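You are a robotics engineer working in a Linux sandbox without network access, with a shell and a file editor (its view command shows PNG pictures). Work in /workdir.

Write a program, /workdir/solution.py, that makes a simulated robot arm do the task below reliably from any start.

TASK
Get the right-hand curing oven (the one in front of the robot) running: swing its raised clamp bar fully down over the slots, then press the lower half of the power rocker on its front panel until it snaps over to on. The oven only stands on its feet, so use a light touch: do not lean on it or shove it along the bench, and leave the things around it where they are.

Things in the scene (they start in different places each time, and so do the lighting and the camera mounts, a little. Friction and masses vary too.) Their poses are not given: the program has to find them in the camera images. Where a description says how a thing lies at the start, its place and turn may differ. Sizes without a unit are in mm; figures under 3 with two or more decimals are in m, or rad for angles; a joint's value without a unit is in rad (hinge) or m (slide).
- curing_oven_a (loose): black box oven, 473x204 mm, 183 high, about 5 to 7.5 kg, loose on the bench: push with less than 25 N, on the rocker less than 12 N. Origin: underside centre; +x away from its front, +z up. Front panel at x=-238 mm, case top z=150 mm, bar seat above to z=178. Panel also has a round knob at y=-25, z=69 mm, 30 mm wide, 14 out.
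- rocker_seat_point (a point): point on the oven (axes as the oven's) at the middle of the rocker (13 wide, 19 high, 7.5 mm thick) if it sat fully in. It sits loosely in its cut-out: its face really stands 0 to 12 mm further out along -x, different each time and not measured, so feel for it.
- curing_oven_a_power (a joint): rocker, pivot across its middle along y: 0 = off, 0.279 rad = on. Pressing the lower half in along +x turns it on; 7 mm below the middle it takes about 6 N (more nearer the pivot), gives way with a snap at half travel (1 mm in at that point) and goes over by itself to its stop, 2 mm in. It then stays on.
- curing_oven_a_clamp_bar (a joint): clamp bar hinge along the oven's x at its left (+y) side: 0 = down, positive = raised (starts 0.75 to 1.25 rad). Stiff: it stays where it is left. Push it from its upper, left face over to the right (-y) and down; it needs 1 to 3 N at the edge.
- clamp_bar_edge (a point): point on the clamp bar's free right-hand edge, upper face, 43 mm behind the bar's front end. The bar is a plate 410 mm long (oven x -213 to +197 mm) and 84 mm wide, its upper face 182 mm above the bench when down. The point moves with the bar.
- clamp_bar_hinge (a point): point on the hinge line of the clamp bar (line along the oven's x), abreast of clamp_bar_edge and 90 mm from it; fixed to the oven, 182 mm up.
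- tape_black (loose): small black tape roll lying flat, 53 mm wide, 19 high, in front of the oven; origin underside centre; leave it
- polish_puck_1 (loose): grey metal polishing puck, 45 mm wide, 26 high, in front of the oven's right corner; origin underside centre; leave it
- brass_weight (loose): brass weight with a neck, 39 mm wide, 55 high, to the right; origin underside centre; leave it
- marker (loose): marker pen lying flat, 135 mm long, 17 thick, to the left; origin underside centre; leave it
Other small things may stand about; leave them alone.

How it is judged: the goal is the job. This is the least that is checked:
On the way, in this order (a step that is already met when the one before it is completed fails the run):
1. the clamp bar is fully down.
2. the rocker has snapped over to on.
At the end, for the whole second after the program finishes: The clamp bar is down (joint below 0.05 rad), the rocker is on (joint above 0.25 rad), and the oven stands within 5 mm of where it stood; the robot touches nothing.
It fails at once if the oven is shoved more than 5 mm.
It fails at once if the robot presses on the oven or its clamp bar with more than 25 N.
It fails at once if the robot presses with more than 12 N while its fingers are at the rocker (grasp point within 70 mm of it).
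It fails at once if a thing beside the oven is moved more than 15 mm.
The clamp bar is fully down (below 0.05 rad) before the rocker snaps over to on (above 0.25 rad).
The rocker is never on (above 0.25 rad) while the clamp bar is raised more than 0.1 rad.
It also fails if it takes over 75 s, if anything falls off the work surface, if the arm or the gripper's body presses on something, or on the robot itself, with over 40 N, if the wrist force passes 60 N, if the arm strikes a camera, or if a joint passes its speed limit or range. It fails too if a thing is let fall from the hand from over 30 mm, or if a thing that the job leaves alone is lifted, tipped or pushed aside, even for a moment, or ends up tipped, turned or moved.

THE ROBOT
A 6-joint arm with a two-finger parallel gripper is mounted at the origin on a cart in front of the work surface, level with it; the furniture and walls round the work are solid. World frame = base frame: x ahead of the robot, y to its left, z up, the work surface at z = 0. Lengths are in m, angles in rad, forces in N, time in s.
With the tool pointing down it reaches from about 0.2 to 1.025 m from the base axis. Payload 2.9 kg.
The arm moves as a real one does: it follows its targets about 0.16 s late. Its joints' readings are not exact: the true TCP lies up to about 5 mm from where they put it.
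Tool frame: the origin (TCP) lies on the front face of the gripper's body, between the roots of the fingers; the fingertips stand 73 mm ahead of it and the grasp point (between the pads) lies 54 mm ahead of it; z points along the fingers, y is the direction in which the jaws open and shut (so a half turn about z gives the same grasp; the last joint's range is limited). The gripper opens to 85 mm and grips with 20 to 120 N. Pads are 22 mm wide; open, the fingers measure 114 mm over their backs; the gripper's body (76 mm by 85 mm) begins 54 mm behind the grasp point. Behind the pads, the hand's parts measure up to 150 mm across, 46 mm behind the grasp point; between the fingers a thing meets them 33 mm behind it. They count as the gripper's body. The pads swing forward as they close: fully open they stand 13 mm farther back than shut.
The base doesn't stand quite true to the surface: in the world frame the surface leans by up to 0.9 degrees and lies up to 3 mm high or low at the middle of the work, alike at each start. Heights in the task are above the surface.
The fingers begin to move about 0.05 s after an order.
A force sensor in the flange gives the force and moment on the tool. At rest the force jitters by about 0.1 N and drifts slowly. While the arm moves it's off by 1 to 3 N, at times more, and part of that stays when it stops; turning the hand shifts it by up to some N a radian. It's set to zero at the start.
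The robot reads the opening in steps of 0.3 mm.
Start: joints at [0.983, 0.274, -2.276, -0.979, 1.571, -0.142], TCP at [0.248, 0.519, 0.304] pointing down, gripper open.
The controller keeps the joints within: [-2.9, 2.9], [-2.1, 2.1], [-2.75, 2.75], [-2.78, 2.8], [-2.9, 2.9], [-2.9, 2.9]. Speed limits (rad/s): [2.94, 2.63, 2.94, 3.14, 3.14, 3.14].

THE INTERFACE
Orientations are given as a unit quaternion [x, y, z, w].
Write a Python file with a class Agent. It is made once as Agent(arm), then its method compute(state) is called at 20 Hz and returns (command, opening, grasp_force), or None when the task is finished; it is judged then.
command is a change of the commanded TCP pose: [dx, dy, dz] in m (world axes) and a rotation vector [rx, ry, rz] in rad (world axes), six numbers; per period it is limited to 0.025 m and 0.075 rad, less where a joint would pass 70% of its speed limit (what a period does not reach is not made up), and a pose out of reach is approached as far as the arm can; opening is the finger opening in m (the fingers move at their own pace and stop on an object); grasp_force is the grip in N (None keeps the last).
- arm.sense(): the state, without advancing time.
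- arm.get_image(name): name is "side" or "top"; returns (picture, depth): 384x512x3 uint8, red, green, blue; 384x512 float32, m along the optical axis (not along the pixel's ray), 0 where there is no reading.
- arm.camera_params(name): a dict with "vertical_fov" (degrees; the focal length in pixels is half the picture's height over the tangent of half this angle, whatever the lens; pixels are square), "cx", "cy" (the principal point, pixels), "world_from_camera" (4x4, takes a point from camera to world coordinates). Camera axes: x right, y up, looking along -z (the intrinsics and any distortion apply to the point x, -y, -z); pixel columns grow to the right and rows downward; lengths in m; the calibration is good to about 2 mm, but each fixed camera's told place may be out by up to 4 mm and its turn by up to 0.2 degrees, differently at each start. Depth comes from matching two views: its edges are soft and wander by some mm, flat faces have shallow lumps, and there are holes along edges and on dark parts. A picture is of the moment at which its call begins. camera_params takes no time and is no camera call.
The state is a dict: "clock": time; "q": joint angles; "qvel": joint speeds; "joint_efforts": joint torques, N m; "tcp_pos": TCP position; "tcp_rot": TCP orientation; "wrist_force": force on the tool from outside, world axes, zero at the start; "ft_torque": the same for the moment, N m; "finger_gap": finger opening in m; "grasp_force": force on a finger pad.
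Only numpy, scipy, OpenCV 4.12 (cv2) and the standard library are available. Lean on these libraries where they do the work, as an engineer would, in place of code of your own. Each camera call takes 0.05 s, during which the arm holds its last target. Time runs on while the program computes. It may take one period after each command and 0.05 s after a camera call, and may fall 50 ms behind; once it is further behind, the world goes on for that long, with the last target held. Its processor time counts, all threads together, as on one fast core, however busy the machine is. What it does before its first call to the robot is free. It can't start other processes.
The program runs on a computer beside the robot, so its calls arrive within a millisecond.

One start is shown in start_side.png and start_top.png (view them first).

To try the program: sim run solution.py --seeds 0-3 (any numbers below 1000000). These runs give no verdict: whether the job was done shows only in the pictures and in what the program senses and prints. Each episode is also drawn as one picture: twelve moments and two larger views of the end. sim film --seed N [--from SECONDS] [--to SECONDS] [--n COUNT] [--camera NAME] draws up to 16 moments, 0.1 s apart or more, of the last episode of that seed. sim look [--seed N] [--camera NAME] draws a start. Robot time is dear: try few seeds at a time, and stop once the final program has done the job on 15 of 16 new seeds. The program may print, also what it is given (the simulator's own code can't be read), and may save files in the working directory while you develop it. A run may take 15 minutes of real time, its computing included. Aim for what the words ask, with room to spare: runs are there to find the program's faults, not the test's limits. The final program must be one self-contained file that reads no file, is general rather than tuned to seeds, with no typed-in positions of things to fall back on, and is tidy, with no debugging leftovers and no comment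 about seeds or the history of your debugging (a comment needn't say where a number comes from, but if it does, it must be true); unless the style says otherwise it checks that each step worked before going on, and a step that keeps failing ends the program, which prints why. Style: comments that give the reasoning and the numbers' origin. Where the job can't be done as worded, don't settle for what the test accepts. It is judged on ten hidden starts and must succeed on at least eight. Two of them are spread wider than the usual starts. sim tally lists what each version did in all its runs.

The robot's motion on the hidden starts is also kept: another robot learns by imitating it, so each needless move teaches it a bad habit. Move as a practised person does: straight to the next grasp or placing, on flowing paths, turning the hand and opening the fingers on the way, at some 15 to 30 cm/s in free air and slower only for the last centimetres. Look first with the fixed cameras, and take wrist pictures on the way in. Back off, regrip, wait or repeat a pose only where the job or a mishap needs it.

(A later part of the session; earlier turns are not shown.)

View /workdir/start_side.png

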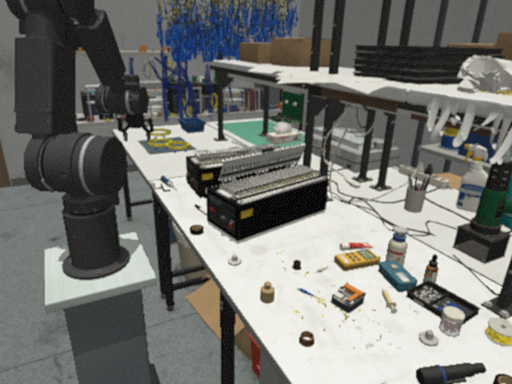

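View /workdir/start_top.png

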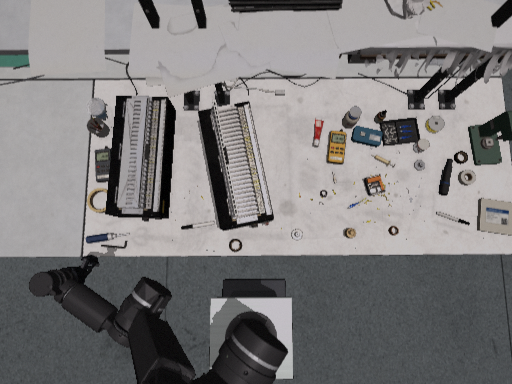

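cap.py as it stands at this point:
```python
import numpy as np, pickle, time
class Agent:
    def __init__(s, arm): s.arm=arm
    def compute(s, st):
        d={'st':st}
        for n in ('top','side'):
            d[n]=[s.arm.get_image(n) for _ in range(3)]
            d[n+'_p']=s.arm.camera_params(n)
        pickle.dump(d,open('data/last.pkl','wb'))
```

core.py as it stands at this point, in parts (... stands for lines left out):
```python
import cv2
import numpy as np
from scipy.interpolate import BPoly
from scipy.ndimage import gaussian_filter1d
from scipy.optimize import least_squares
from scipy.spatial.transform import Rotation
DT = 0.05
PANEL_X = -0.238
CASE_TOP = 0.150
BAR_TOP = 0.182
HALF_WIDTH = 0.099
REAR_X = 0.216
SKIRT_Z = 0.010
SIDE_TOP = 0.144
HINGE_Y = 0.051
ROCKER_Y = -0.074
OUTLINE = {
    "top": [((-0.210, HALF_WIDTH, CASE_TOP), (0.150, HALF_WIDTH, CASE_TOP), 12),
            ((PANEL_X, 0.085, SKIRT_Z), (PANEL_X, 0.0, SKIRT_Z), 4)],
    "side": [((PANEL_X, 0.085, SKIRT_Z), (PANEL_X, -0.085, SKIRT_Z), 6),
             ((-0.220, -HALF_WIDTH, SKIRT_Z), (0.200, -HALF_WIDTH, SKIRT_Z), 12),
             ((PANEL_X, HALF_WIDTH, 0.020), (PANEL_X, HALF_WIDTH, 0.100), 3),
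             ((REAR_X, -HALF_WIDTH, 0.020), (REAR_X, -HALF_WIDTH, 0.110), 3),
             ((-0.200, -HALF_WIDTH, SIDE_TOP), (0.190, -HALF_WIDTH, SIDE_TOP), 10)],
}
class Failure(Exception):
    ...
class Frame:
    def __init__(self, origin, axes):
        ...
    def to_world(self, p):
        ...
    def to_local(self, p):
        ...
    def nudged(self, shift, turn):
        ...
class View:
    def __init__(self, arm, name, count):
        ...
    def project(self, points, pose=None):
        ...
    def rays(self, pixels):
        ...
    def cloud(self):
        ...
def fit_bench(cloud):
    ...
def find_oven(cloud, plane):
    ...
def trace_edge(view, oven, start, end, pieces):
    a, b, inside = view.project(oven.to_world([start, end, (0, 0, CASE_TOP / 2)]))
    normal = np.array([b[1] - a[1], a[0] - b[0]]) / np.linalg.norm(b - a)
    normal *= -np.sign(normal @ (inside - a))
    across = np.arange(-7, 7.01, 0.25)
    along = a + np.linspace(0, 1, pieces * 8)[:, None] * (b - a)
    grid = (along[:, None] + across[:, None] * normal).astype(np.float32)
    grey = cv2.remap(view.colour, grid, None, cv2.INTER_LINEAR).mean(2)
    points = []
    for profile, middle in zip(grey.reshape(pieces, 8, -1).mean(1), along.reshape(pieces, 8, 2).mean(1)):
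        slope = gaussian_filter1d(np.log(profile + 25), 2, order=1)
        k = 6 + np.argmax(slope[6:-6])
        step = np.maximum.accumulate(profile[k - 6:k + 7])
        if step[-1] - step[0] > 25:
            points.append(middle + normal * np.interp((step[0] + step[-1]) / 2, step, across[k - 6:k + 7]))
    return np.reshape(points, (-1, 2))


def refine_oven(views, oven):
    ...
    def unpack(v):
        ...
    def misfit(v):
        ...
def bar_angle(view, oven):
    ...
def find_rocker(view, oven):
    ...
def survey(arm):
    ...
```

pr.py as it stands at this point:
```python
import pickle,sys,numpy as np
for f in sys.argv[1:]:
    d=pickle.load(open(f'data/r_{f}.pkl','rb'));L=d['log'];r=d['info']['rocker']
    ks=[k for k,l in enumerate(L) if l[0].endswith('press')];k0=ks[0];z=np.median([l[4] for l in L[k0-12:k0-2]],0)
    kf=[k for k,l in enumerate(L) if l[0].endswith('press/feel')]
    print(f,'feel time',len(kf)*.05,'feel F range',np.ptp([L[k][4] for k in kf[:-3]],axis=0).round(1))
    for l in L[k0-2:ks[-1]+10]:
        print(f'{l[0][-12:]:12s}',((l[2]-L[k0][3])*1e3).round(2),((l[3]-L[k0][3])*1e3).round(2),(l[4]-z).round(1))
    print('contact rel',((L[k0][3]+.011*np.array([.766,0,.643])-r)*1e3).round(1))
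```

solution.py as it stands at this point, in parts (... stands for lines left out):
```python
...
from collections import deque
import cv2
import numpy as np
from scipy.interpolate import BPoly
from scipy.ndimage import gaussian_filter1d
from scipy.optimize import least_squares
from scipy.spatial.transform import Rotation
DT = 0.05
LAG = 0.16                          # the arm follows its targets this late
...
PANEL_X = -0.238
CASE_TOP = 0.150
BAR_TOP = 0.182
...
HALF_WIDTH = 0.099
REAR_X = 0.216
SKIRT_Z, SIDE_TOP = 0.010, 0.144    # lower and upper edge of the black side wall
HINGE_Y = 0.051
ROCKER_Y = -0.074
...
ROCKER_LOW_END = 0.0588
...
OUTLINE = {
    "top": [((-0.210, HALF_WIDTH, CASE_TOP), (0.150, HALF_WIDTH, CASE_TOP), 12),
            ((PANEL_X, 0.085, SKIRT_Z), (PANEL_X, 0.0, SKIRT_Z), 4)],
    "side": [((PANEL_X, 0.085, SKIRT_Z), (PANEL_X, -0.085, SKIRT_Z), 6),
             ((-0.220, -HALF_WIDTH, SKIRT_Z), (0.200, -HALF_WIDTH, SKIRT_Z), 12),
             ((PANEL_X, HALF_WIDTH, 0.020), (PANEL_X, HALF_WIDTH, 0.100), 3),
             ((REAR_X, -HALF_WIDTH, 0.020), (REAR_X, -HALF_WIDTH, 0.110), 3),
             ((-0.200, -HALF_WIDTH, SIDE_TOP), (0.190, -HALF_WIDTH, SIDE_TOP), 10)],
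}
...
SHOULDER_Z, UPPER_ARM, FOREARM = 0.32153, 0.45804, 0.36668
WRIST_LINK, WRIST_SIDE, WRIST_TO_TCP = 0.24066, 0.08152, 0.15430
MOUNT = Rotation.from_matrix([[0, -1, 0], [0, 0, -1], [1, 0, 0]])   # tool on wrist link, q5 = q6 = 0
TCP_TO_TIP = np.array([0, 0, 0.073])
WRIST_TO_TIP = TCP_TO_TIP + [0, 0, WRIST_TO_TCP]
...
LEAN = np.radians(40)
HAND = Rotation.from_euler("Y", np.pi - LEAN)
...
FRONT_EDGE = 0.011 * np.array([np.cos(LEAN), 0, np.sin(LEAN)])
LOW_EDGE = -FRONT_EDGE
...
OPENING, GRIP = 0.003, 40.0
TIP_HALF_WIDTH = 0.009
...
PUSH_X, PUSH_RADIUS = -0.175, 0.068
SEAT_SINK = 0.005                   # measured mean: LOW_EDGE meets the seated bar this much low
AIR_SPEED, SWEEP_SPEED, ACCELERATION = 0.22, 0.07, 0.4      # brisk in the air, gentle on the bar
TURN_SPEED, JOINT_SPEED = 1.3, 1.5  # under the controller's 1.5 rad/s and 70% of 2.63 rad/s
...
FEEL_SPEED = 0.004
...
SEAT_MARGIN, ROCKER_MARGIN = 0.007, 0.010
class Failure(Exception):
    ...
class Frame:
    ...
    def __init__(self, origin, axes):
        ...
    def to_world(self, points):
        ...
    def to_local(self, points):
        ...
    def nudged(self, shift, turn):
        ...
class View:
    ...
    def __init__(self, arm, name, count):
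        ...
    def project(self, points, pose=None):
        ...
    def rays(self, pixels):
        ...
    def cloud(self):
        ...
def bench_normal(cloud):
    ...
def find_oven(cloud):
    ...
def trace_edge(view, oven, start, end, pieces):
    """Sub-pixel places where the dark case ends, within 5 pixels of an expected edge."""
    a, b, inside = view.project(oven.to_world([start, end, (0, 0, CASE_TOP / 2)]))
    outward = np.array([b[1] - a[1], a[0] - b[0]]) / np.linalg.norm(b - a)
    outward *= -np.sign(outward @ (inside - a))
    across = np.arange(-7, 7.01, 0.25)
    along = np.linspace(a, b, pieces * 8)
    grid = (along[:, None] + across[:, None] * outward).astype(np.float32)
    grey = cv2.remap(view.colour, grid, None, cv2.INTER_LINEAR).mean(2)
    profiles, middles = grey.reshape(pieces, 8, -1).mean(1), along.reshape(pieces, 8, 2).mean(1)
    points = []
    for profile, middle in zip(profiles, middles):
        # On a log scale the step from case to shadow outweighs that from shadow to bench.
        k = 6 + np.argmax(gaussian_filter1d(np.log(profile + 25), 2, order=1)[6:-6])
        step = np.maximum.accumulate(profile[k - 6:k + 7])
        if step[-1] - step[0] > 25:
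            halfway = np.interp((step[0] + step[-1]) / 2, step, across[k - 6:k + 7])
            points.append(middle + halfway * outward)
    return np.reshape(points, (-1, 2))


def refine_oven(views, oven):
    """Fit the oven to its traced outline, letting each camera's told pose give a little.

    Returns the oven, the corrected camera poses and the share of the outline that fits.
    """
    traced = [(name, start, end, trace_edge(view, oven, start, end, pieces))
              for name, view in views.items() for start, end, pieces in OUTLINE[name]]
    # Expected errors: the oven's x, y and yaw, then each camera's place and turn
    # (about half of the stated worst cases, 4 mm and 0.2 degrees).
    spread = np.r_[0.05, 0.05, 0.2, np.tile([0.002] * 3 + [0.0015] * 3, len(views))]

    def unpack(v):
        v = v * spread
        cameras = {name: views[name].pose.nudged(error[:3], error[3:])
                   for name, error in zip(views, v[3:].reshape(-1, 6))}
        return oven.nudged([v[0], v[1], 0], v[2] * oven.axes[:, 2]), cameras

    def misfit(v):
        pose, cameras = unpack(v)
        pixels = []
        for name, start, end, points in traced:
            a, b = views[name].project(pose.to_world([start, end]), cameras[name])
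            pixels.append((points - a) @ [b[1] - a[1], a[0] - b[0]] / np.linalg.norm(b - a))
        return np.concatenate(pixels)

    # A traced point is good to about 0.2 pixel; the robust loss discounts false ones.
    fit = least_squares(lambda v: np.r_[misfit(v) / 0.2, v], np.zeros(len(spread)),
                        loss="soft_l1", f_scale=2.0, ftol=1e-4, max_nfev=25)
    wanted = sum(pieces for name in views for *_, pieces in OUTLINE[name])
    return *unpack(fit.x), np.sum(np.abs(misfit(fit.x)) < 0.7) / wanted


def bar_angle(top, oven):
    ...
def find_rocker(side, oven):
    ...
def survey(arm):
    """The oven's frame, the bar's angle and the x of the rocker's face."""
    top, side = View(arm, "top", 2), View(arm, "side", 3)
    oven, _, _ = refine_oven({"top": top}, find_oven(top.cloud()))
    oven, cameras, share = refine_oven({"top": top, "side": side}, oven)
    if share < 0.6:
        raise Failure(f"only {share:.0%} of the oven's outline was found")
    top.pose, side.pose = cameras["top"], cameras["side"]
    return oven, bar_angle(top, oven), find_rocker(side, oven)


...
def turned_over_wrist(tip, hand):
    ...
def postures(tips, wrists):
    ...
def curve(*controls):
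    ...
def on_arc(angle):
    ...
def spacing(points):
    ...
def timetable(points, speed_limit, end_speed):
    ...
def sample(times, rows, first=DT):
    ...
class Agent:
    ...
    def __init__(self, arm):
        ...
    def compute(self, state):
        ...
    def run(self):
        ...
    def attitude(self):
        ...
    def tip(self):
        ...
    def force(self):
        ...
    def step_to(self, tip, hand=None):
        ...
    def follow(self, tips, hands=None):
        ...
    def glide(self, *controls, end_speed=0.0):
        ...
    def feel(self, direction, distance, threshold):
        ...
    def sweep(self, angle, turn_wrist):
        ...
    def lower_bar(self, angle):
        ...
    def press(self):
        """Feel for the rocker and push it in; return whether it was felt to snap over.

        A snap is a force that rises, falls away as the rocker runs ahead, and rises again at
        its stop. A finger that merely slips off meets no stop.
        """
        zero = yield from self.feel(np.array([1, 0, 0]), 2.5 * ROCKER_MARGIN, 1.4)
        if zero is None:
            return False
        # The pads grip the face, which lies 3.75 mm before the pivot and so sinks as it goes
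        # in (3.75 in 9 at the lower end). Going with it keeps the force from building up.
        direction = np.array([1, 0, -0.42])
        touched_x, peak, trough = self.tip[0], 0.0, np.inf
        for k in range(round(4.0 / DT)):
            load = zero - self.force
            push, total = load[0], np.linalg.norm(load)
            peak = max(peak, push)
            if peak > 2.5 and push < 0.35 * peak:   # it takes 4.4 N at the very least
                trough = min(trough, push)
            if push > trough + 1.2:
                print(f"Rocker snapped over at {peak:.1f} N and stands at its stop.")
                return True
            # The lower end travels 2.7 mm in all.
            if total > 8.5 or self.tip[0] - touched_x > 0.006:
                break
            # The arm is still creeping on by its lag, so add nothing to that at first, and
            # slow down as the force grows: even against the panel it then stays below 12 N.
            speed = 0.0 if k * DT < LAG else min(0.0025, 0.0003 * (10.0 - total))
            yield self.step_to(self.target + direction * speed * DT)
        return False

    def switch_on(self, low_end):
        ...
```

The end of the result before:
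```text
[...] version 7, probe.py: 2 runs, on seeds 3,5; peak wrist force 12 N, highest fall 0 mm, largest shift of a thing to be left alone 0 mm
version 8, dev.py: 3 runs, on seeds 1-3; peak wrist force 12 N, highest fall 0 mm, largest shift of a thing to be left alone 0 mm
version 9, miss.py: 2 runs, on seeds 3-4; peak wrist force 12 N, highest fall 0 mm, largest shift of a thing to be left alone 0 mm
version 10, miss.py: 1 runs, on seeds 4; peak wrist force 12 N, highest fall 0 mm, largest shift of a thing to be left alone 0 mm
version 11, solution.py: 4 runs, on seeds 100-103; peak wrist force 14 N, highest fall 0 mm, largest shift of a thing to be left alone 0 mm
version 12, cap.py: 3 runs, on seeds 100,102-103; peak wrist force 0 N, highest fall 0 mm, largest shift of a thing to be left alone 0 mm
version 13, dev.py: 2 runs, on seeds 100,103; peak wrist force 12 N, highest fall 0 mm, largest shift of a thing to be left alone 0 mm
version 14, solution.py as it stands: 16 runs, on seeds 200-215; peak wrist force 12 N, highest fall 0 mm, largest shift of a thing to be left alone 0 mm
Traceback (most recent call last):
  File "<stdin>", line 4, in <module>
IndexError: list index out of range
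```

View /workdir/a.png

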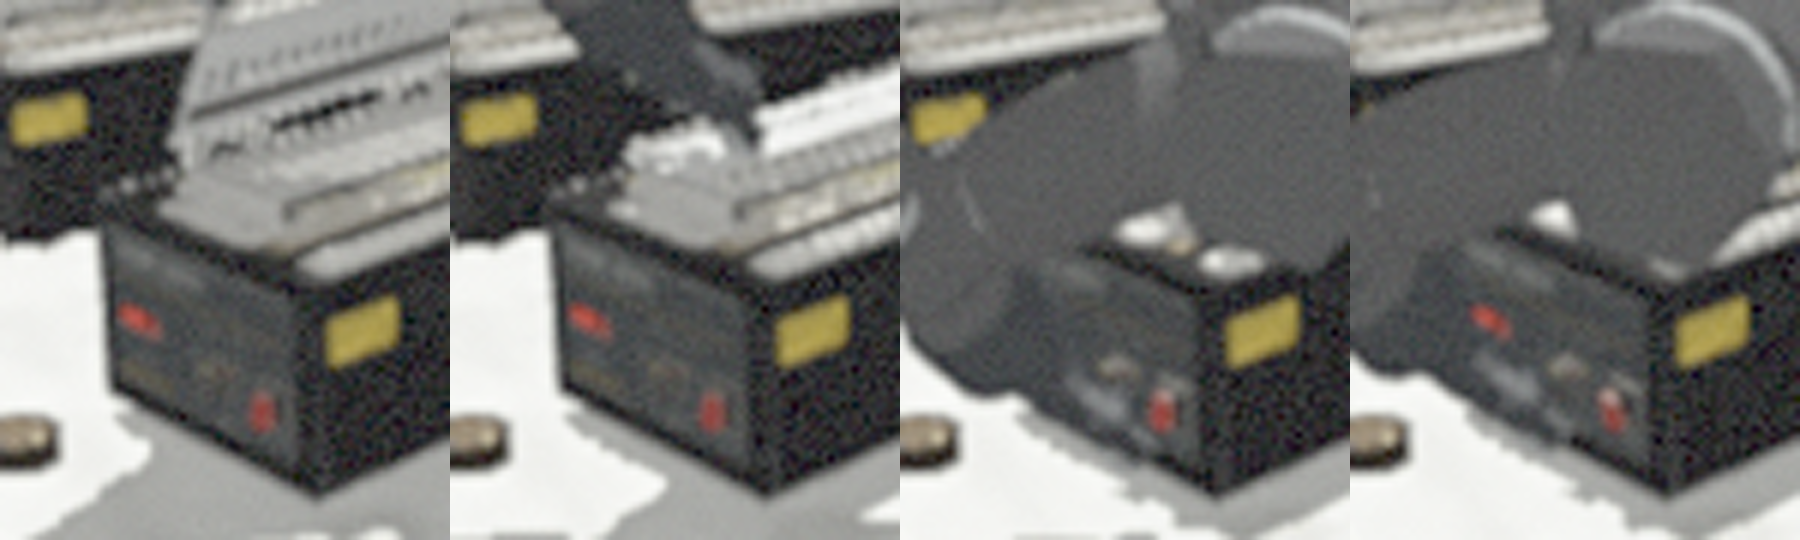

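```bash
cd /workdir; sim run cap.py --seeds 210 >/dev/null; mv data/last.pkl data/s210.pkl; cat > t5.py <<'E'
from solution import *
import solution,pickle,sys
class A:
    def __init__(s,d): s.d=d;s.k=0
    def get_image(s,n): s.k+=1;return s.d[n][s.k%3]
    def camera_params(s,n): return s.d[n+'_p']
d=pickle.load(open(f'data/s{sys.argv[1]}.pkl','rb'));a=A(d);V={'top':View(a,'top',2),'side':View(a,'side',3)}
c=find_oven(V['top'].cloud());o,_,sh=refine_oven({'top':V['top']},c);o2,cams,sh2=refine_oven(V,o)
for f in (c,o,o2): print(f.origin,np.arctan2(f.axes[1,0],f.axes[0,0]))
print(sh,sh2);T=[]
for n,v in V.items():
    u0,v0=v.project(o.to_world([0,0,.08])).astype(int)-[90,90]
    im=cv2.resize((255*(v.colour[v0:v0+180,u0:u0+180,::-1]/255)**.7).astype(np.uint8),None,fx=5,fy=5,interpolation=cv2.INTER_NEAREST)
    P=lambda p:tuple(((p-[u0,v0]+.5)*5).astype(int))
    for s,e,k in OUTLINE[n]:
        a_,b_=v.project(o.to_world([s,e]));cv2.line(im,P(a_),P(b_),(0,255,0))
        for p in trace_edge(v,o,s,e,k): cv2.circle(im,P(p),3,(0,0,255),-1)
    T.append(im)
cv2.imwrite('a.png',np.hstack(T))
E
python3 t5.py 210
```

View /workdir/a.png

```text
[ 0.695 -0.11   0.   ] -0.10479083163505043
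[ 0.69124785 -0.110236    0.        ] -0.11439816440449684
[ 0.69034231 -0.10936062  0.        ] -0.11051677845584124
1.0 0.48
```

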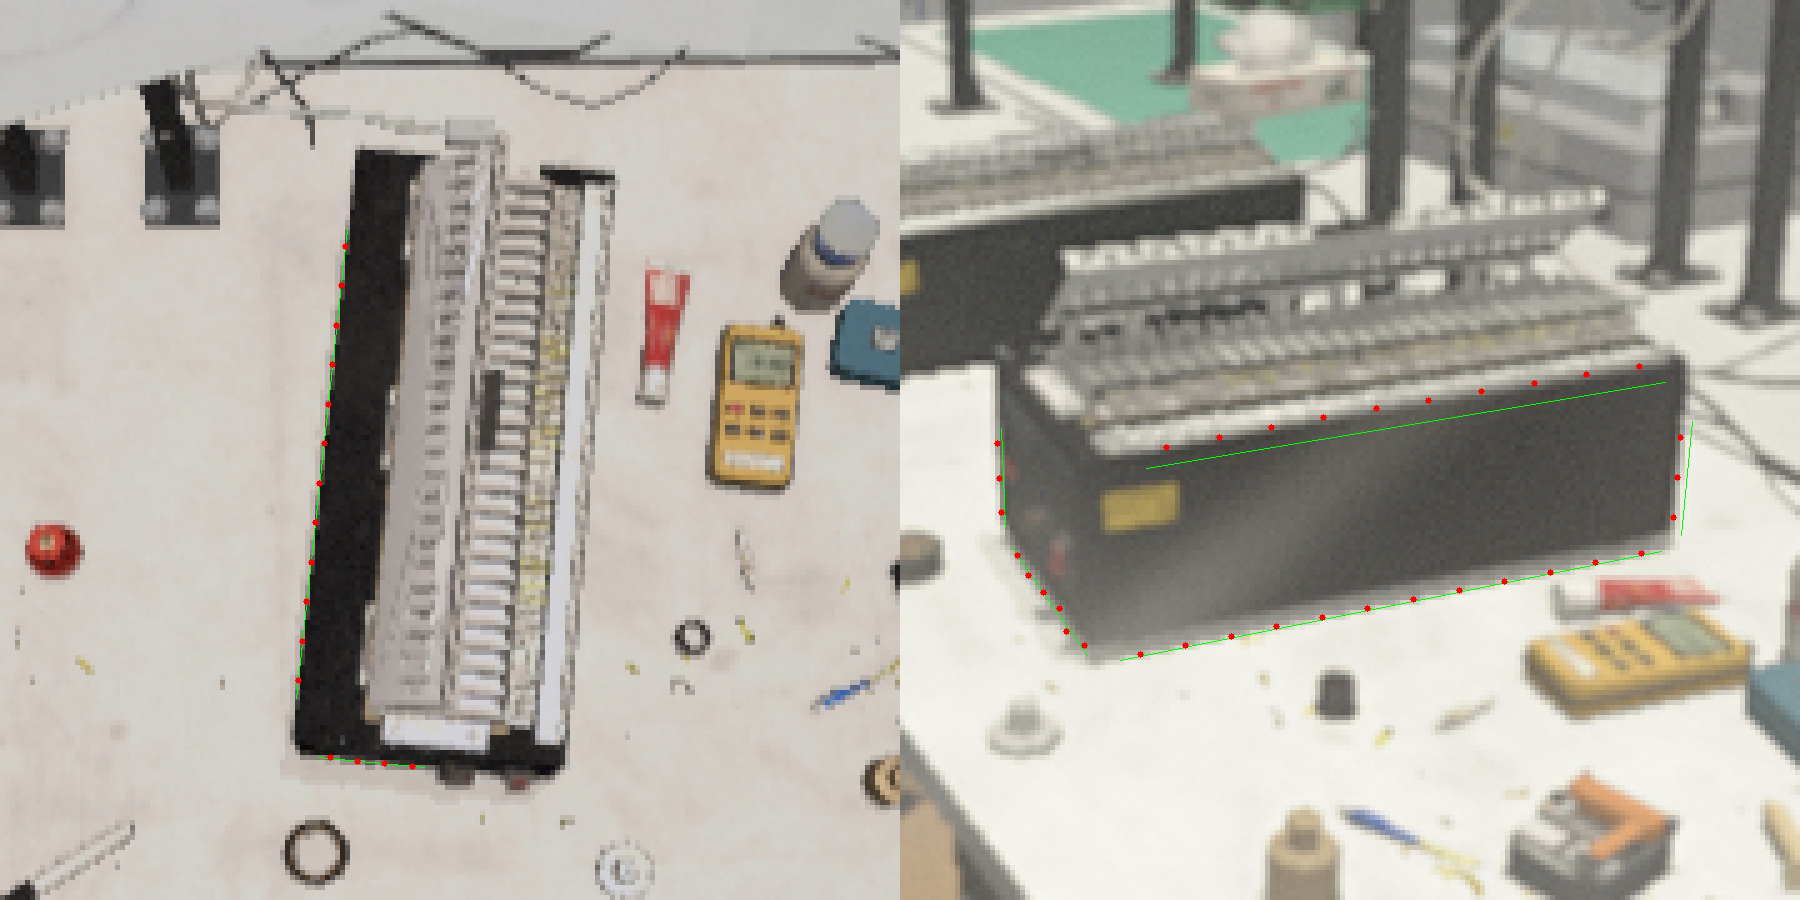

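```bash
cd /workdir; mkdir -p data/m; sed -i "s#'data/last.pkl'#'data/m/%d.pkl'%time.time_ns()#" cap.py; sim run cap.py --seeds 300-329 >/dev/null; python3 - <<'E'
s=open('solution.py').read()
def rep(a,b):
    global s
    assert s.count(a)==1,a
    s=s.replace(a,b)
rep('''        # On a log scale the step from case to shadow outweighs that from shadow to bench.
        k = 6 + np.argmax(gaussian_filter1d(np.log(profile + 25), 2, order=1)[6:-6])
''','''        # On a log scale above the case's own grey (which haze and glare lift), the step from
        # case to shadow outweighs that from shadow to bench.
        k = 6 + np.argmax(gaussian_filter1d(np.log(profile - profile.min() + 12), 2, order=1)[6:-6])
''')
open('solution.py','w').write(s)
E
cat > t6.py <<'E'
from solution import *
import solution,pickle,glob,sys
class A:
    def __init__(s,d): s.d=d;s.k=0
    def get_image(s,n): s.k+=1;return s.d[n][s.k%3]
    def camera_params(s,n): return s.d[n+'_p']
T=[]
for f in sorted(glob.glob('data/s*.pkl'))+sorted(glob.glob('data/m/*.pkl')):
    d=pickle.load(open(f,'rb'));a=A(d);V={'top':View(a,'top',2),'side':View(a,'side',3)}
    c=find_oven(V['top'].cloud());o,_,sh=refine_oven({'top':V['top']},c);o2,cams,sh2=refine_oven(V,o)
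    for n in V: V[n].pose=cams[n]
    sv=V['side'];u,v=sv.project(o2.to_world([-.25,-.074,.06])).round().astype(int);w=sv.colour[v-6:v+7,u-6:u+7];r=w[...,0]-w[...,1]
    try: fx=find_rocker(sv,o2)*1e3
    except Failure: fx=0
    print('%-10s'%f[-12:-4],o2.origin[:2].round(3),'yaw %5.2f'%np.arctan2(o2.axes[1,0],o2.axes[0,0]),'coarse',(o.to_local(c.origin)[:2]*1e3).round(0),'top-fused',(o2.to_local(o.origin)[:2]*1e3).round(1),'share %.2f %.2f bar %.2f face %.1f red %.0f'%(sh,sh2,bar_angle(V['top'],o2),fx,r.max()-np.median(r)))
    im=cv2.resize((255*(sv.colour[v-40:v+20,u-25:u+35,::-1]/255)**.7).astype(np.uint8),None,fx=4,fy=4,interpolation=cv2.INTER_CUBIC)
    p=(sv.project(o2.to_world([fx/1e3+.0025,-.074,.062]))-[u-25,v-40]+.5)*4;cv2.circle(im,tuple(p.astype(int)),16,(0,255,0));T.append(im)
cv2.imwrite('a.png',np.vstack([np.hstack(T[i:i+8]) for i in range(0,40,8)]))
E
python3 t6.py
```

View /workdir/a.png

```text
data/s0    [0.69  0.042] yaw  0.24 coarse [-1.  2.] top-fused [-5.7 -7.5] share 1.00 1.00 bar 1.18 face -258.4 red 80
data/s1    [0.719 0.037] yaw  0.21 coarse [-2. -4.] top-fused [-7.8 -0.9] share 1.00 1.00 bar 0.97 face -252.8 red 76
ata/s100   [ 0.716 -0.074] yaw -0.22 coarse [1. 3.] top-fused [-0.7 -9.5] share 1.00 1.00 bar 1.28 face -252.4 red 41
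ata/s102   [ 0.699 -0.017] yaw  0.07 coarse [3. 0.] top-fused [2.3 2. ] share 1.00 1.00 bar 0.82 face -252.1 red 38
ata/s103   [ 0.696 -0.069] yaw  0.07 coarse [2. 1.] top-fused [ 1.3 -2.2] share 1.00 1.00 bar 1.24 face -249.5 red 40
data/s2    [ 0.705 -0.058] yaw  0.09 coarse [ 2. -1.] top-fused [-2.8 -6.5] share 1.00 1.00 bar 1.04 face -255.9 red 72
ata/s210   [ 0.691 -0.105] yaw -0.11 coarse [3. 1.] top-fused [ 1.2 -5.5] share 1.00 0.98 bar 0.78 face -251.9 red 32
data/s3    [ 0.676 -0.08 ] yaw -0.01 coarse [4. 2.] top-fused [-5.4 -6.6] share 1.00 1.00 bar 0.80 face -253.1 red 65
data/s4    [0.7   0.022] yaw  0.08 coarse [ 3. -0.] top-fused [-3.1 -1.7] share 1.00 1.00 bar 1.26 face -251.2 red 49
data/s5    [0.713 0.101] yaw  0.26 coarse [-0.  1.] top-fused [-4.7 -5.8] share 1.00 0.98 bar 1.27 face -257.8 red 71
57854438   [ 0.701 -0.048] yaw  0.08 coarse [1. 0.] top-fused [-2.6 -7.2] share 1.00 1.00 bar 0.81 face -251.7 red 78
05310655   [ 0.705 -0.09 ] yaw -0.18 coarse [-2.  3.] top-fused [-3.5 -4.6] share 1.00 1.00 bar 1.18 face -255.0 red 44
21784908   [ 0.687 -0.078] yaw  0.14 coarse [ 3. -2.] top-fused [-6.8 -9.2] share 1.00 1.00 bar 1.22 face -256.3 red 68
34400392   [ 0.722 -0.042] yaw  0.07 coarse [-2. -2.] top-fused [-0.3 -5.8] share 1.00 1.00 bar 1.24 face -250.4 red 44
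91381005   [0.716 0.014] yaw -0.03 coarse [2. 1.] top-fused [-2.8  0.2] share 1.00 1.00 bar 0.86 face -255.1 red 43
40858951   [0.702 0.002] yaw  0.16 coarse [2. 1.] top-fused [2.  1.1] share 1.00 1.00 bar 1.25 face -257.0 red 44
51441599   [ 0.714 -0.056] yaw  0.11 coarse [ 1. -3.] top-fused [-4.7 -0.9] share 1.00 1.00 bar 0.80 face -255.0 red 69
59984155   [ 0.674 -0.079] yaw  0.17 coarse [ 1. -2.] top-fused [-0.5  0.5] share 1.00 1.00 bar 1.07 face -250.8 red 83
39553730   [ 0.712 -0.018] yaw  0.18 coarse [-2.  1.] top-fused [-6.2 -6.6] share 1.00 1.00 bar 0.89 face -251.0 red 66
75748397   [ 0.718 -0.033] yaw  0.12 coarse [ 3. -2.] top-fused [-1.2  0.4] share 1.00 1.00 bar 0.91 face -252.3 red 74
94712331   [ 0.702 -0.059] yaw  0.18 coarse [-1. -4.] top-fused [-2.6 -6.9] share 1.00 1.00 bar 0.90 face -255.5 red 91
07820900   [0.711 0.044] yaw  0.16 coarse [2. 2.] top-fused [ 1.3 -1.4] share 1.00 1.00 bar 0.85 face -254.8 red 44
46901133   [ 0.721 -0.054] yaw -0.12 coarse [ 0. -2.] top-fused [-5.6 -4.9] share 1.00 1.00 bar 1.02 face -250.6 red 49
08963259   [0.7   0.011] yaw  0.03 coarse [-0.  1.] top-fused [-4.5 -6.5] share 1.00 1.00 bar 0.87 face -250.9 red 58
70044417   [0.691 0.078] yaw  0.19 coarse [ 2. -1.] top-fused [-9.5 -6.5] share 1.00 1.00 bar 1.29 face -259.1 red 70
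40949762   [ 0.68  -0.067] yaw -0.09 coarse [-0. -2.] top-fused [ 0.1 -1.6] share 1.00 1.00 bar 1.26 face -253.4 red 59
81443567   [ 0.716 -0.019] yaw  0.07 coarse [3. 3.] top-fused [-4.6 -3.4] share 1.00 1.00 bar 0.81 face -256.2 red 111
23763911   [ 0.713 -0.028] yaw  0.21 coarse [ 1. -3.] top-fused [-5.  -3.4] share 1.00 1.00 bar 0.85 face -252.4 red 73
92477412   [0.674 0.089] yaw  0.06 coarse [ 2. -1.] top-fused [-2.2 -3. ] share 1.00 1.00 bar 0.98 face -252.9 red 38
24841621   [ 0.673 -0.038] yaw -0.10 coarse [ 1. -1.] top-fused [-4.1 -2.2] share 1.00 1.00 bar 0.96 face -250.7 red 46
89976206   [ 0.717 -0.141] yaw -0.11 coarse [-2.  0.] top-fused [-0.1  0.5] share 1.00 1.00 bar 1.21 face -251.4 red 46
98429662   [0.697 0.067] yaw -0.06 coarse [ 2. -2.] top-fused [-3.4 -5.2] share 1.00 1.00 bar 1.11 face -248.8 red 33
17748528   [0.711 0.032] yaw  0.19 coarse [-2. -2.] top-fused [-5.7 -9. ] share 1.00 1.00 bar 1.14 face -250.8 red 76
09293777   [0.687 0.106] yaw  0.27 coarse [ 2. -0.] top-fused [8.4 6.3] share 1.00 0.94 bar 0.75 face -256.2 red 35
36494522   [ 0.697 -0.018] yaw  0.15 coarse [ 2. -0.] top-fused [ 0.3 -2. ] share 1.00 1.00 bar 0.89 face -249.6 red 34
79949826   [0.721 0.014] yaw  0.36 coarse [-2. -4.] top-fused [0.  0.6] share 1.00 0.80 bar 1.04 face -257.8 red 86
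81315551   [ 0.72  -0.025] yaw  0.06 coarse [-0. -3.] top-fused [-4.7 -6.9] share 1.00 1.00 bar 1.18 face -250.1 red 41
55105185   [ 0.693 -0.064] yaw -0.19 coarse [ 2. -2.] top-fused [ 1.7 -3.8] share 1.00 0.98 bar 1.03 face -254.8 red 50
93307001   [0.689 0.047] yaw  0.30 coarse [ 3. -1.] top-fused [-8.5 -4.6] share 1.00 0.98 bar 1.17 face -256.1 red 90
26598285   [0.716 0.016] yaw  0.40 coarse [-2. -2.] top-fused [0.2 1.4] share 1.00 0.70 bar 0.99 face -260.0 red 95
```

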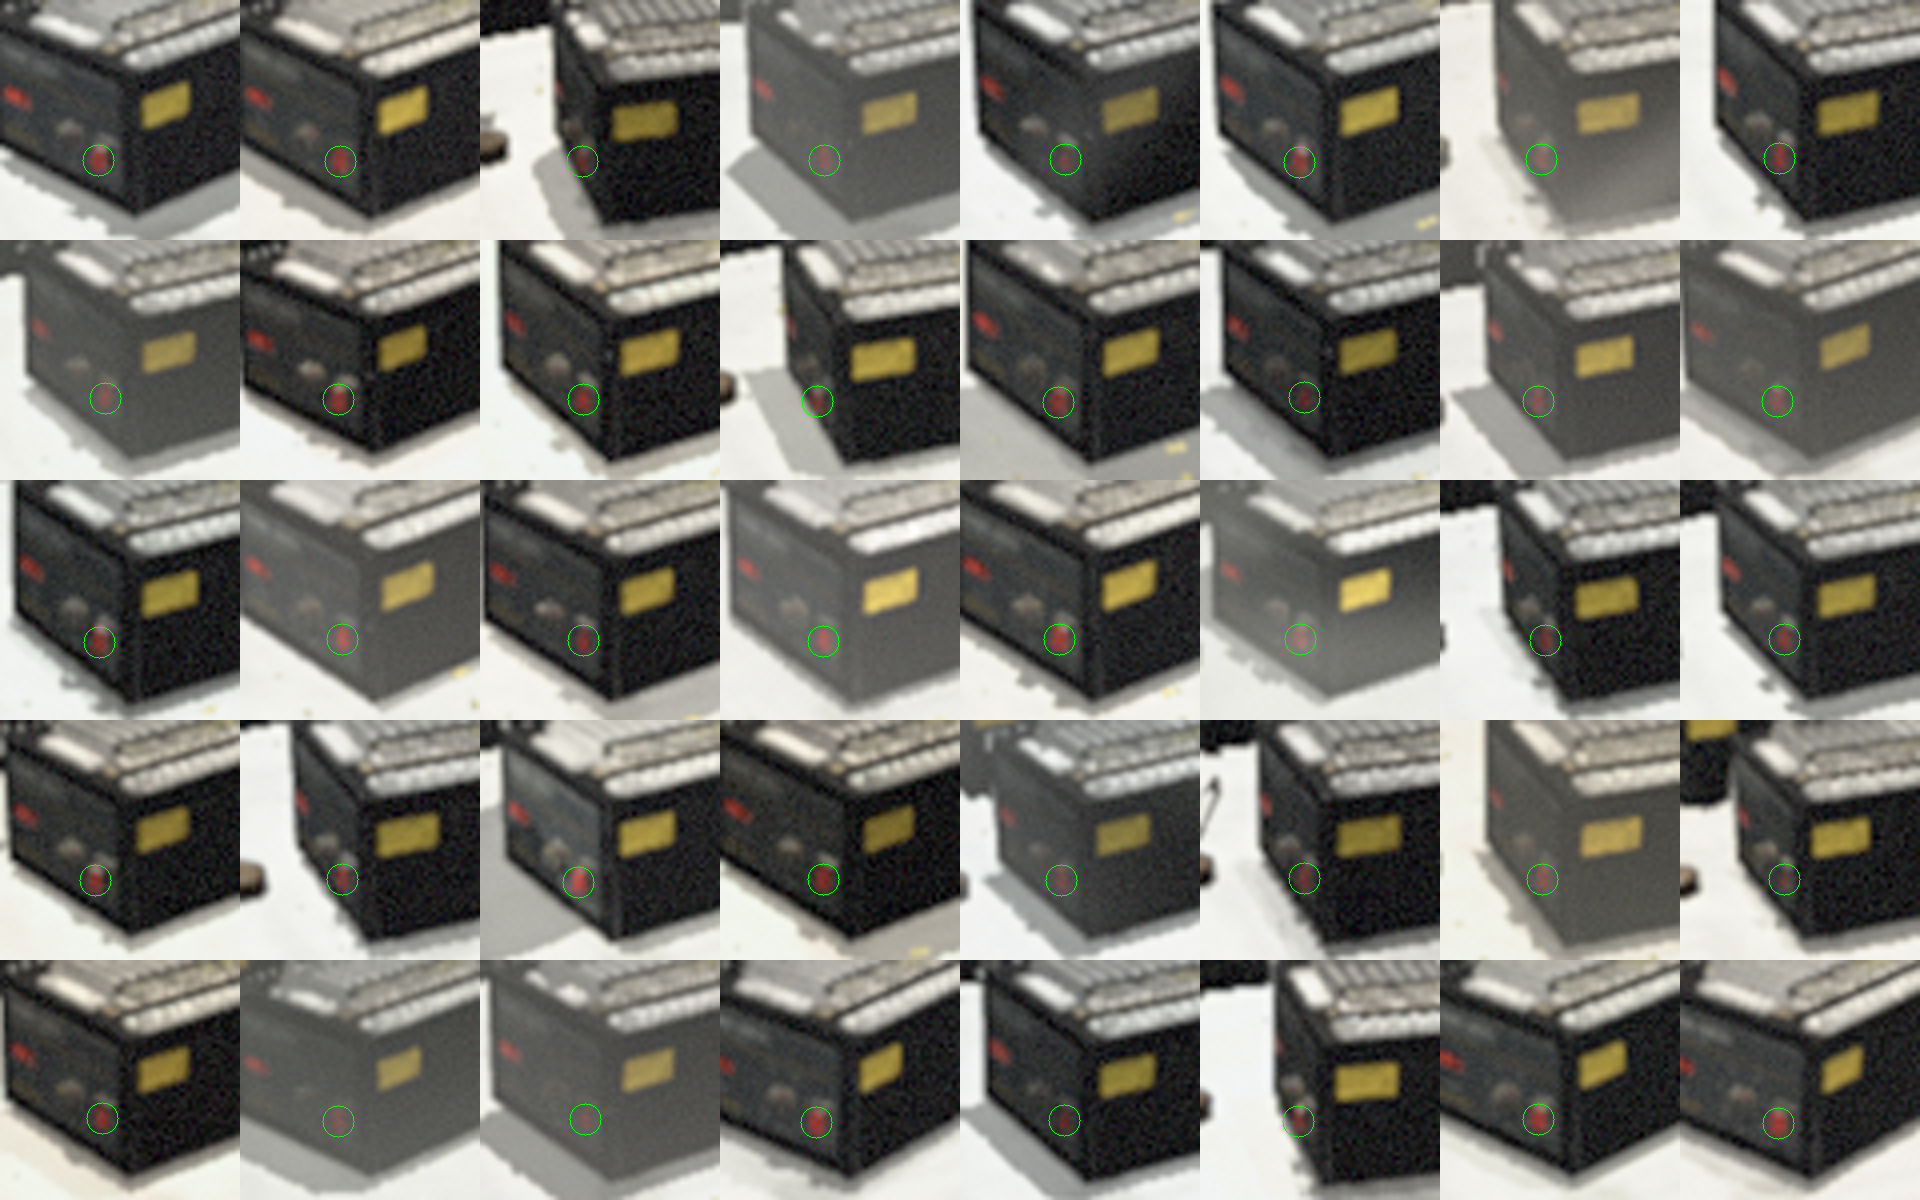

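```bash
cd /workdir; cp data/m/*26598285.pkl data/sA.pkl; python3 t5.py A; rm data/sA.pkl
```

View /workdir/a.png

```text
[0.715 0.015 0.   ] 0.3839201708782067
[0.7159999  0.01757775 0.        ] 0.38749992836665015
[0.71630571 0.01621531 0.        ] 0.39564759017764617
1.0 0.7
```

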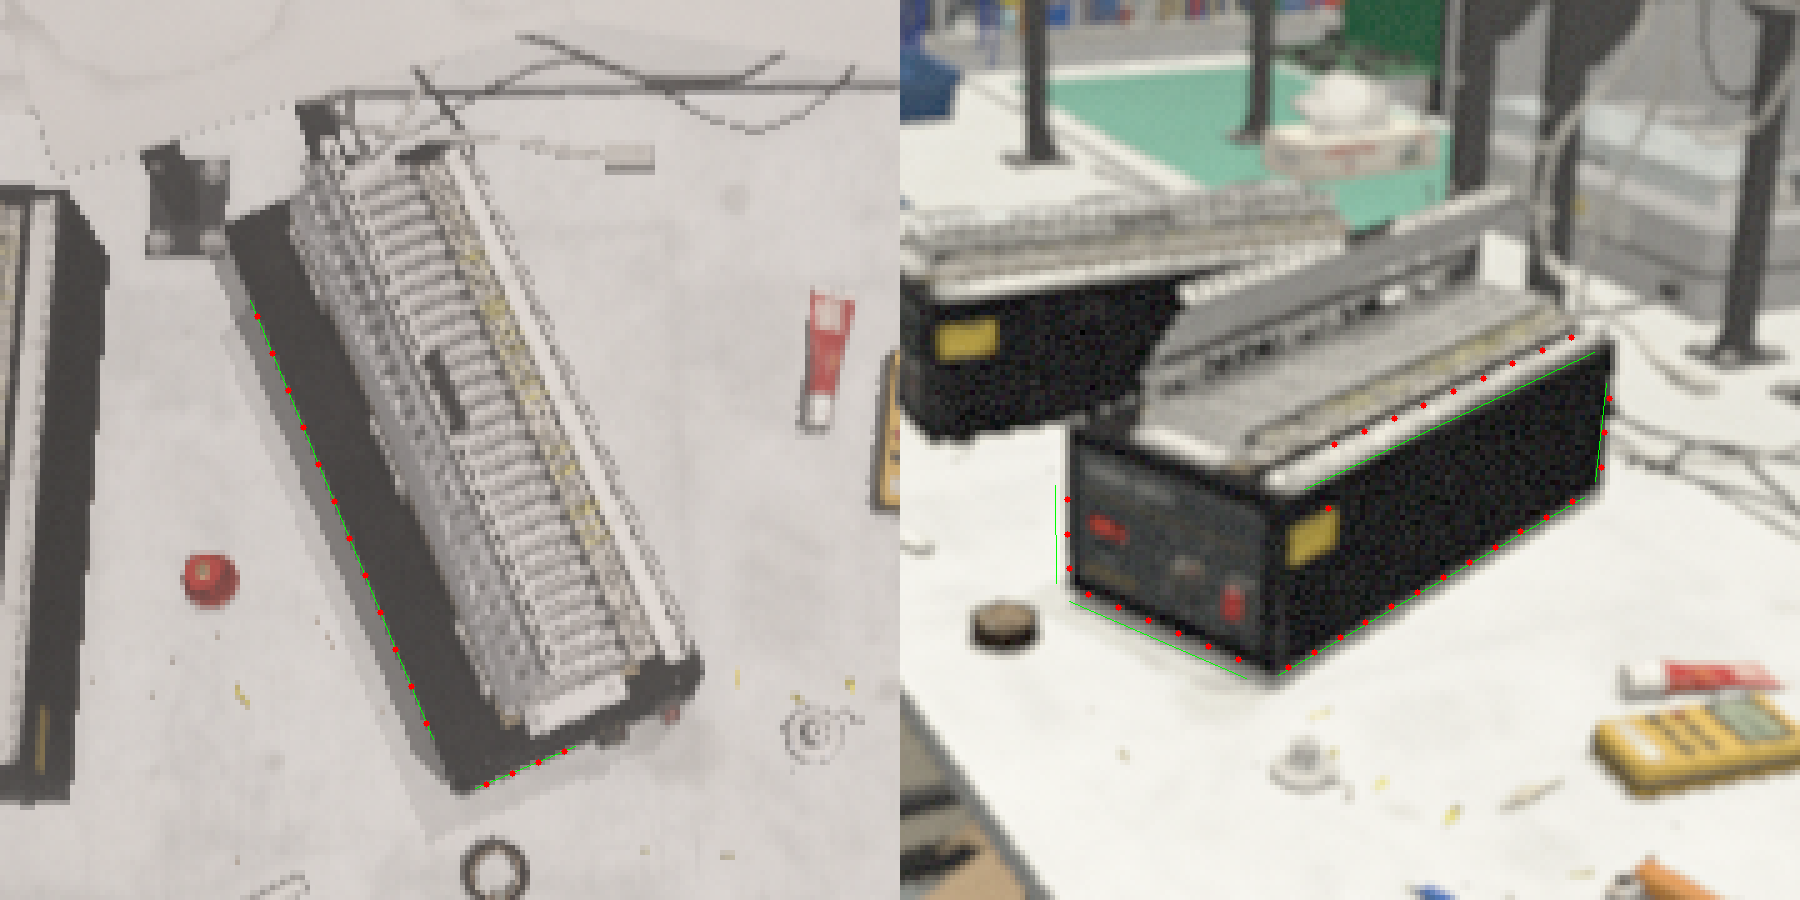

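```bash
cd /workdir; python3 - <<'E'
s=open('solution.py').read()
def rep(a,b):
    global s
    assert s.count(a)==1,a
    s=s.replace(a,b)
a=s.index("        # On a log scale above");b=s.index("    return np.reshape(points, (-1, 2))")
s=s[:a]+'''        # Count brightness outward from the case's own grey, which haze and glare lift, and let
        # it only rise, which hides dark lines further out.
        darkest = np.argmin(profile[:-8])
        profile[:darkest] = profile[darkest]
        rise = np.maximum.accumulate(profile) - profile[darkest]
        # On a log scale the step from case to shadow outweighs that from shadow to bench.
        k = 6 + np.argmax(gaussian_filter1d(np.log(rise + 12), 2, order=1)[6:-8])
        step = rise[k - 6:k + 9]
        if step[-1] - step[0] > 25:
            halfway = np.interp((step[0] + step[-1]) / 2, step, across[k - 6:k + 9])
            points.append(middle + halfway * outward)
'''+s[b:]
rep("    return np.reshape(points, (-1, 2))","    return np.reshape(points, (-1, 2)), outward")
rep('''within 5 pixels of an expected edge."""''','''within 5 pixels of an expected edge.

    Returns them and the direction in the picture that leads out of the case.
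    """''')
rep("(name, start, end, trace_edge(","(name, start, end, *trace_edge(")
rep('''    # Expected errors: the oven's x, y and yaw, then each camera's place and turn
    # (about half of the stated worst cases, 4 mm and 0.2 degrees).
''','''    # Expected errors: the oven's x, y and yaw; then for each camera its place and turn (about
    # half of the stated 4 mm and 0.2 degrees) and the pixels by which glare eats into edges.
''')
rep("[0.002] * 3 + [0.0015] * 3, len","[0.002] * 3 + [0.0015] * 3 + [0.4], len")
rep('''        cameras = {name: views[name].pose.nudged(error[:3], error[3:])
                   for name, error in zip(views, v[3:].reshape(-1, 6))}
        return oven.nudged([v[0], v[1], 0], v[2] * oven.axes[:, 2]), cameras
''','''        errors = dict(zip(views, v[3:].reshape(-1, 7)))
        cameras = {name: views[name].pose.nudged(e[:3], e[3:6]) for name, e in errors.items()}
        glare = {name: e[6] for name, e in errors.items()}
        return oven.nudged([v[0], v[1], 0], v[2] * oven.axes[:, 2]), cameras, glare
''')
rep("        pose, cameras = unpack(v)","        pose, cameras, glare = unpack(v)")
rep("for name, start, end, points in traced","for name, start, end, points, outward in traced")
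rep('''            pixels.append((points - a) @ [b[1] - a[1], a[0] - b[0]] / np.linalg.norm(b - a))
''','''            normal = np.array([b[1] - a[1], a[0] - b[0]]) / np.linalg.norm(b - a)
            pixels.append((points - a) @ normal * np.sign(normal @ outward) + glare[name])
''')
rep("    return *unpack(fit.x), np.sum(","    pose, cameras, _ = unpack(fit.x)\n    return pose, cameras, np.sum(")
rep("if share < 0.6:","if share < 0.5:")
rep("# it takes 4.4 N at the very least","# measured: it gives way at 3.5 N or more")
open('solution.py','w').write(s)
E
cat > t7.py <<'E'
from solution import *
import pickle
class A:
    def __init__(s,d): s.d=d;s.k=0
    def get_image(s,n): s.k+=1;return s.d[n][s.k%3]
    def camera_params(s,n): return s.d[n+'_p']
W={}
for s,f in {1:'717_34',2:'704_-59',3:'674_-82',100:'715_-76',103:'695_-71'}.items():
    d=pickle.load(open(f'data/r_{f}.pkl','rb'));l=[l for l in d['log'] if l[0].endswith('press')]
    if l: W[s]=Frame(*d['oven']).to_world(l[0][3]+FRONT_EDGE)
W[4]=Frame([.6973,.0192,0],Rotation.from_euler('Z',.084).as_matrix()).to_world([-.2455,-.071,.06])
W[5]=Frame([.711,.0978,0],Rotation.from_euler('Z',.263).as_matrix()).to_world([-.2575,-.071,.06])
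for s,w in W.items():
    d=pickle.load(open(f'data/s{s}.pkl','rb'));o,b,fx=survey(A(d));print(s,((o.to_local(w)[:2]-[fx,ROCKER_Y])*1e3).round(1),'(y is measured only for 4, 5)')
E
python3 t7.py; python3 t6.py | cut -c1-130
```

```text
1 [-1.5  1. ] (y is measured only for 4, 5)
2 [-1.8  0.4] (y is measured only for 4, 5)
3 [0.3 1.8] (y is measured only for 4, 5)
100 [0.1 1.8] (y is measured only for 4, 5)
103 [ 3.3 -4.5] (y is measured only for 4, 5)
4 [ 2.1 -0.3] (y is measured only for 4, 5)
5 [0.5 2.6] (y is measured only for 4, 5)
data/s0    [0.687 0.037] yaw  0.24 coarse [-0.  2.] top-fused [-2.  -3.5] share 1.00 1.00 bar 1.18 face -258.0 red 80
data/s1    [0.717 0.033] yaw  0.21 coarse [-2. -4.] top-fused [-5.6  2.3] share 1.00 1.00 bar 0.98 face -252.6 red 76
ata/s100   [ 0.713 -0.077] yaw -0.22 coarse [1. 3.] top-fused [ 1.3 -6.1] share 1.00 1.00 bar 1.26 face -251.3 red 41
ata/s102   [ 0.701 -0.015] yaw  0.07 coarse [4. 0.] top-fused [ 0.1 -0.5] share 1.00 1.00 bar 0.82 face -252.9 red 38
ata/s103   [ 0.697 -0.066] yaw  0.08 coarse [3. 1.] top-fused [-0.5 -4.8] share 1.00 1.00 bar 1.23 face -250.3 red 40
data/s2    [ 0.703 -0.06 ] yaw  0.09 coarse [ 2. -1.] top-fused [-0.8 -4.3] share 1.00 1.00 bar 1.04 face -255.4 red 72
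ata/s210   [ 0.691 -0.102] yaw -0.11 coarse [4. 1.] top-fused [ 1.  -8.4] share 1.00 0.98 bar 0.77 face -252.1 red 32
data/s3    [ 0.673 -0.084] yaw -0.01 coarse [5. 2.] top-fused [-3.1 -3. ] share 1.00 1.00 bar 0.80 face -252.4 red 65
data/s4    [0.7   0.023] yaw  0.08 coarse [ 4. -0.] top-fused [-3.9 -2.4] share 1.00 1.00 bar 1.27 face -251.4 red 49
data/s5    [0.71  0.097] yaw  0.26 coarse [ 0. -0.] top-fused [-1.4 -2.1] share 1.00 1.00 bar 1.25 face -257.6 red 71
57854438   [ 0.698 -0.051] yaw  0.08 coarse [ 1. -0.] top-fused [ 0.7 -3.8] share 1.00 1.00 bar 0.80 face -250.9 red 78
05310655   [ 0.703 -0.093] yaw -0.18 coarse [-1.  3.] top-fused [-2.  -1.1] share 1.00 1.00 bar 1.18 face -254.2 red 43
21784908   [ 0.684 -0.081] yaw  0.14 coarse [ 4. -2.] top-fused [-4.5 -6.6] share 1.00 1.00 bar 1.22 face -255.8 red 68
34400392   [ 0.72  -0.043] yaw  0.07 coarse [-2. -2.] top-fused [ 1.3 -4.9] share 1.00 1.00 bar 1.22 face -250.2 red 44
91381005   [0.716 0.014] yaw -0.03 coarse [2. 1.] top-fused [-3.7  0. ] share 1.00 1.00 bar 0.87 face -255.5 red 43
40858951   [0.704 0.006] yaw  0.16 coarse [2. 1.] top-fused [-1.4 -2.2] share 1.00 1.00 bar 1.25 face -258.0 red 44
51441599   [ 0.712 -0.058] yaw  0.11 coarse [ 1. -3.] top-fused [-3.7  1.4] share 1.00 1.00 bar 0.80 face -255.0 red 69
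59984155   [ 0.675 -0.078] yaw  0.17 coarse [ 2. -2.] top-fused [-1.9 -0.5] share 1.00 1.00 bar 1.08 face -251.3 red 83
39553730   [ 0.709 -0.022] yaw  0.18 coarse [-2.  1.] top-fused [-3.  -3.3] share 1.00 1.00 bar 0.88 face -250.5 red 66
75748397   [ 0.72  -0.031] yaw  0.12 coarse [ 4. -2.] top-fused [-4.3 -2. ] share 1.00 1.00 bar 0.92 face -253.3 red 74
94712331   [ 0.699 -0.061] yaw  0.18 coarse [-0. -4.] top-fused [ 0.1 -5. ] share 1.00 1.00 bar 0.89 face -255.2 red 91
07820900   [0.712 0.045] yaw  0.17 coarse [3. 2.] top-fused [ 0.4 -2.6] share 1.00 1.00 bar 0.85 face -255.4 red 44
46901133   [ 0.718 -0.057] yaw -0.12 coarse [ 1. -2.] top-fused [-3.6 -1. ] share 1.00 1.00 bar 1.03 face -249.4 red 49
08963259   [0.697 0.007] yaw  0.03 coarse [-0.  0.] top-fused [-1.6 -2.5] share 1.00 1.00 bar 0.86 face -250.1 red 58
70044417   [0.687 0.073] yaw  0.19 coarse [ 3. -1.] top-fused [-5.8 -2.1] share 1.00 1.00 bar 1.29 face -258.5 red 70
40949762   [ 0.678 -0.069] yaw -0.10 coarse [ 0. -2.] top-fused [2.  1.3] share 1.00 1.00 bar 1.25 face -252.4 red 59
81443567   [ 0.714 -0.023] yaw  0.07 coarse [3. 3.] top-fused [-2.   0.2] share 1.00 1.00 bar 0.81 face -255.6 red 111
23763911   [ 0.711 -0.03 ] yaw  0.21 coarse [ 1. -3.] top-fused [-3.3 -1.8] share 1.00 1.00 bar 0.85 face -252.4 red 73
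92477412   [0.676 0.092] yaw  0.06 coarse [ 3. -1.] top-fused [-4.1 -5.7] share 1.00 0.98 bar 0.98 face -253.7 red 38
24841621   [ 0.671 -0.04 ] yaw -0.10 coarse [ 2. -1.] top-fused [-3.2  0.1] share 1.00 1.00 bar 0.97 face -250.0 red 46
89976206   [ 0.718 -0.139] yaw -0.11 coarse [-1. -0.] top-fused [-1.7 -1.5] share 1.00 1.00 bar 1.20 face -252.0 red 46
98429662   [0.693 0.061] yaw -0.06 coarse [ 3. -2.] top-fused [-0.4  0.6] share 1.00 0.98 bar 1.11 face -247.1 red 33
17748528   [0.707 0.027] yaw  0.19 coarse [-2. -2.] top-fused [-1.7 -5.1] share 1.00 1.00 bar 1.13 face -250.3 red 76
09293777   [0.684 0.103] yaw  0.27 coarse [ 3. -0.] top-fused [10.8  8.5] share 1.00 0.94 bar 0.74 face -256.7 red 35
36494522   [ 0.698 -0.016] yaw  0.15 coarse [ 2. -0.] top-fused [-1.1 -4.1] share 1.00 1.00 bar 0.89 face -250.1 red 34
79949826   [0.725 0.016] yaw  0.36 coarse [-1. -4.] top-fused [-5.4 -0.2] share 1.00 0.80 bar 1.06 face -257.5 red 86
81315551   [ 0.717 -0.029] yaw  0.06 coarse [ 0. -4.] top-fused [-2.  -2.6] share 1.00 1.00 bar 1.16 face -249.3 red 41
55105185   [ 0.69  -0.066] yaw -0.19 coarse [ 2. -2.] top-fused [ 3.7 -0.9] share 1.00 0.98 bar 1.02 face -253.7 red 50
93307001   [0.685 0.043] yaw  0.30 coarse [ 3. -2.] top-fused [-4.4 -0.6] share 1.00 1.00 bar 1.16 face -255.6 red 90
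26598285   [0.725 0.02 ] yaw  0.39 coarse [-1. -2.] top-fused [-9.6  1.1] share 1.00 0.80 bar 1.02 face -258.3 red 95
```

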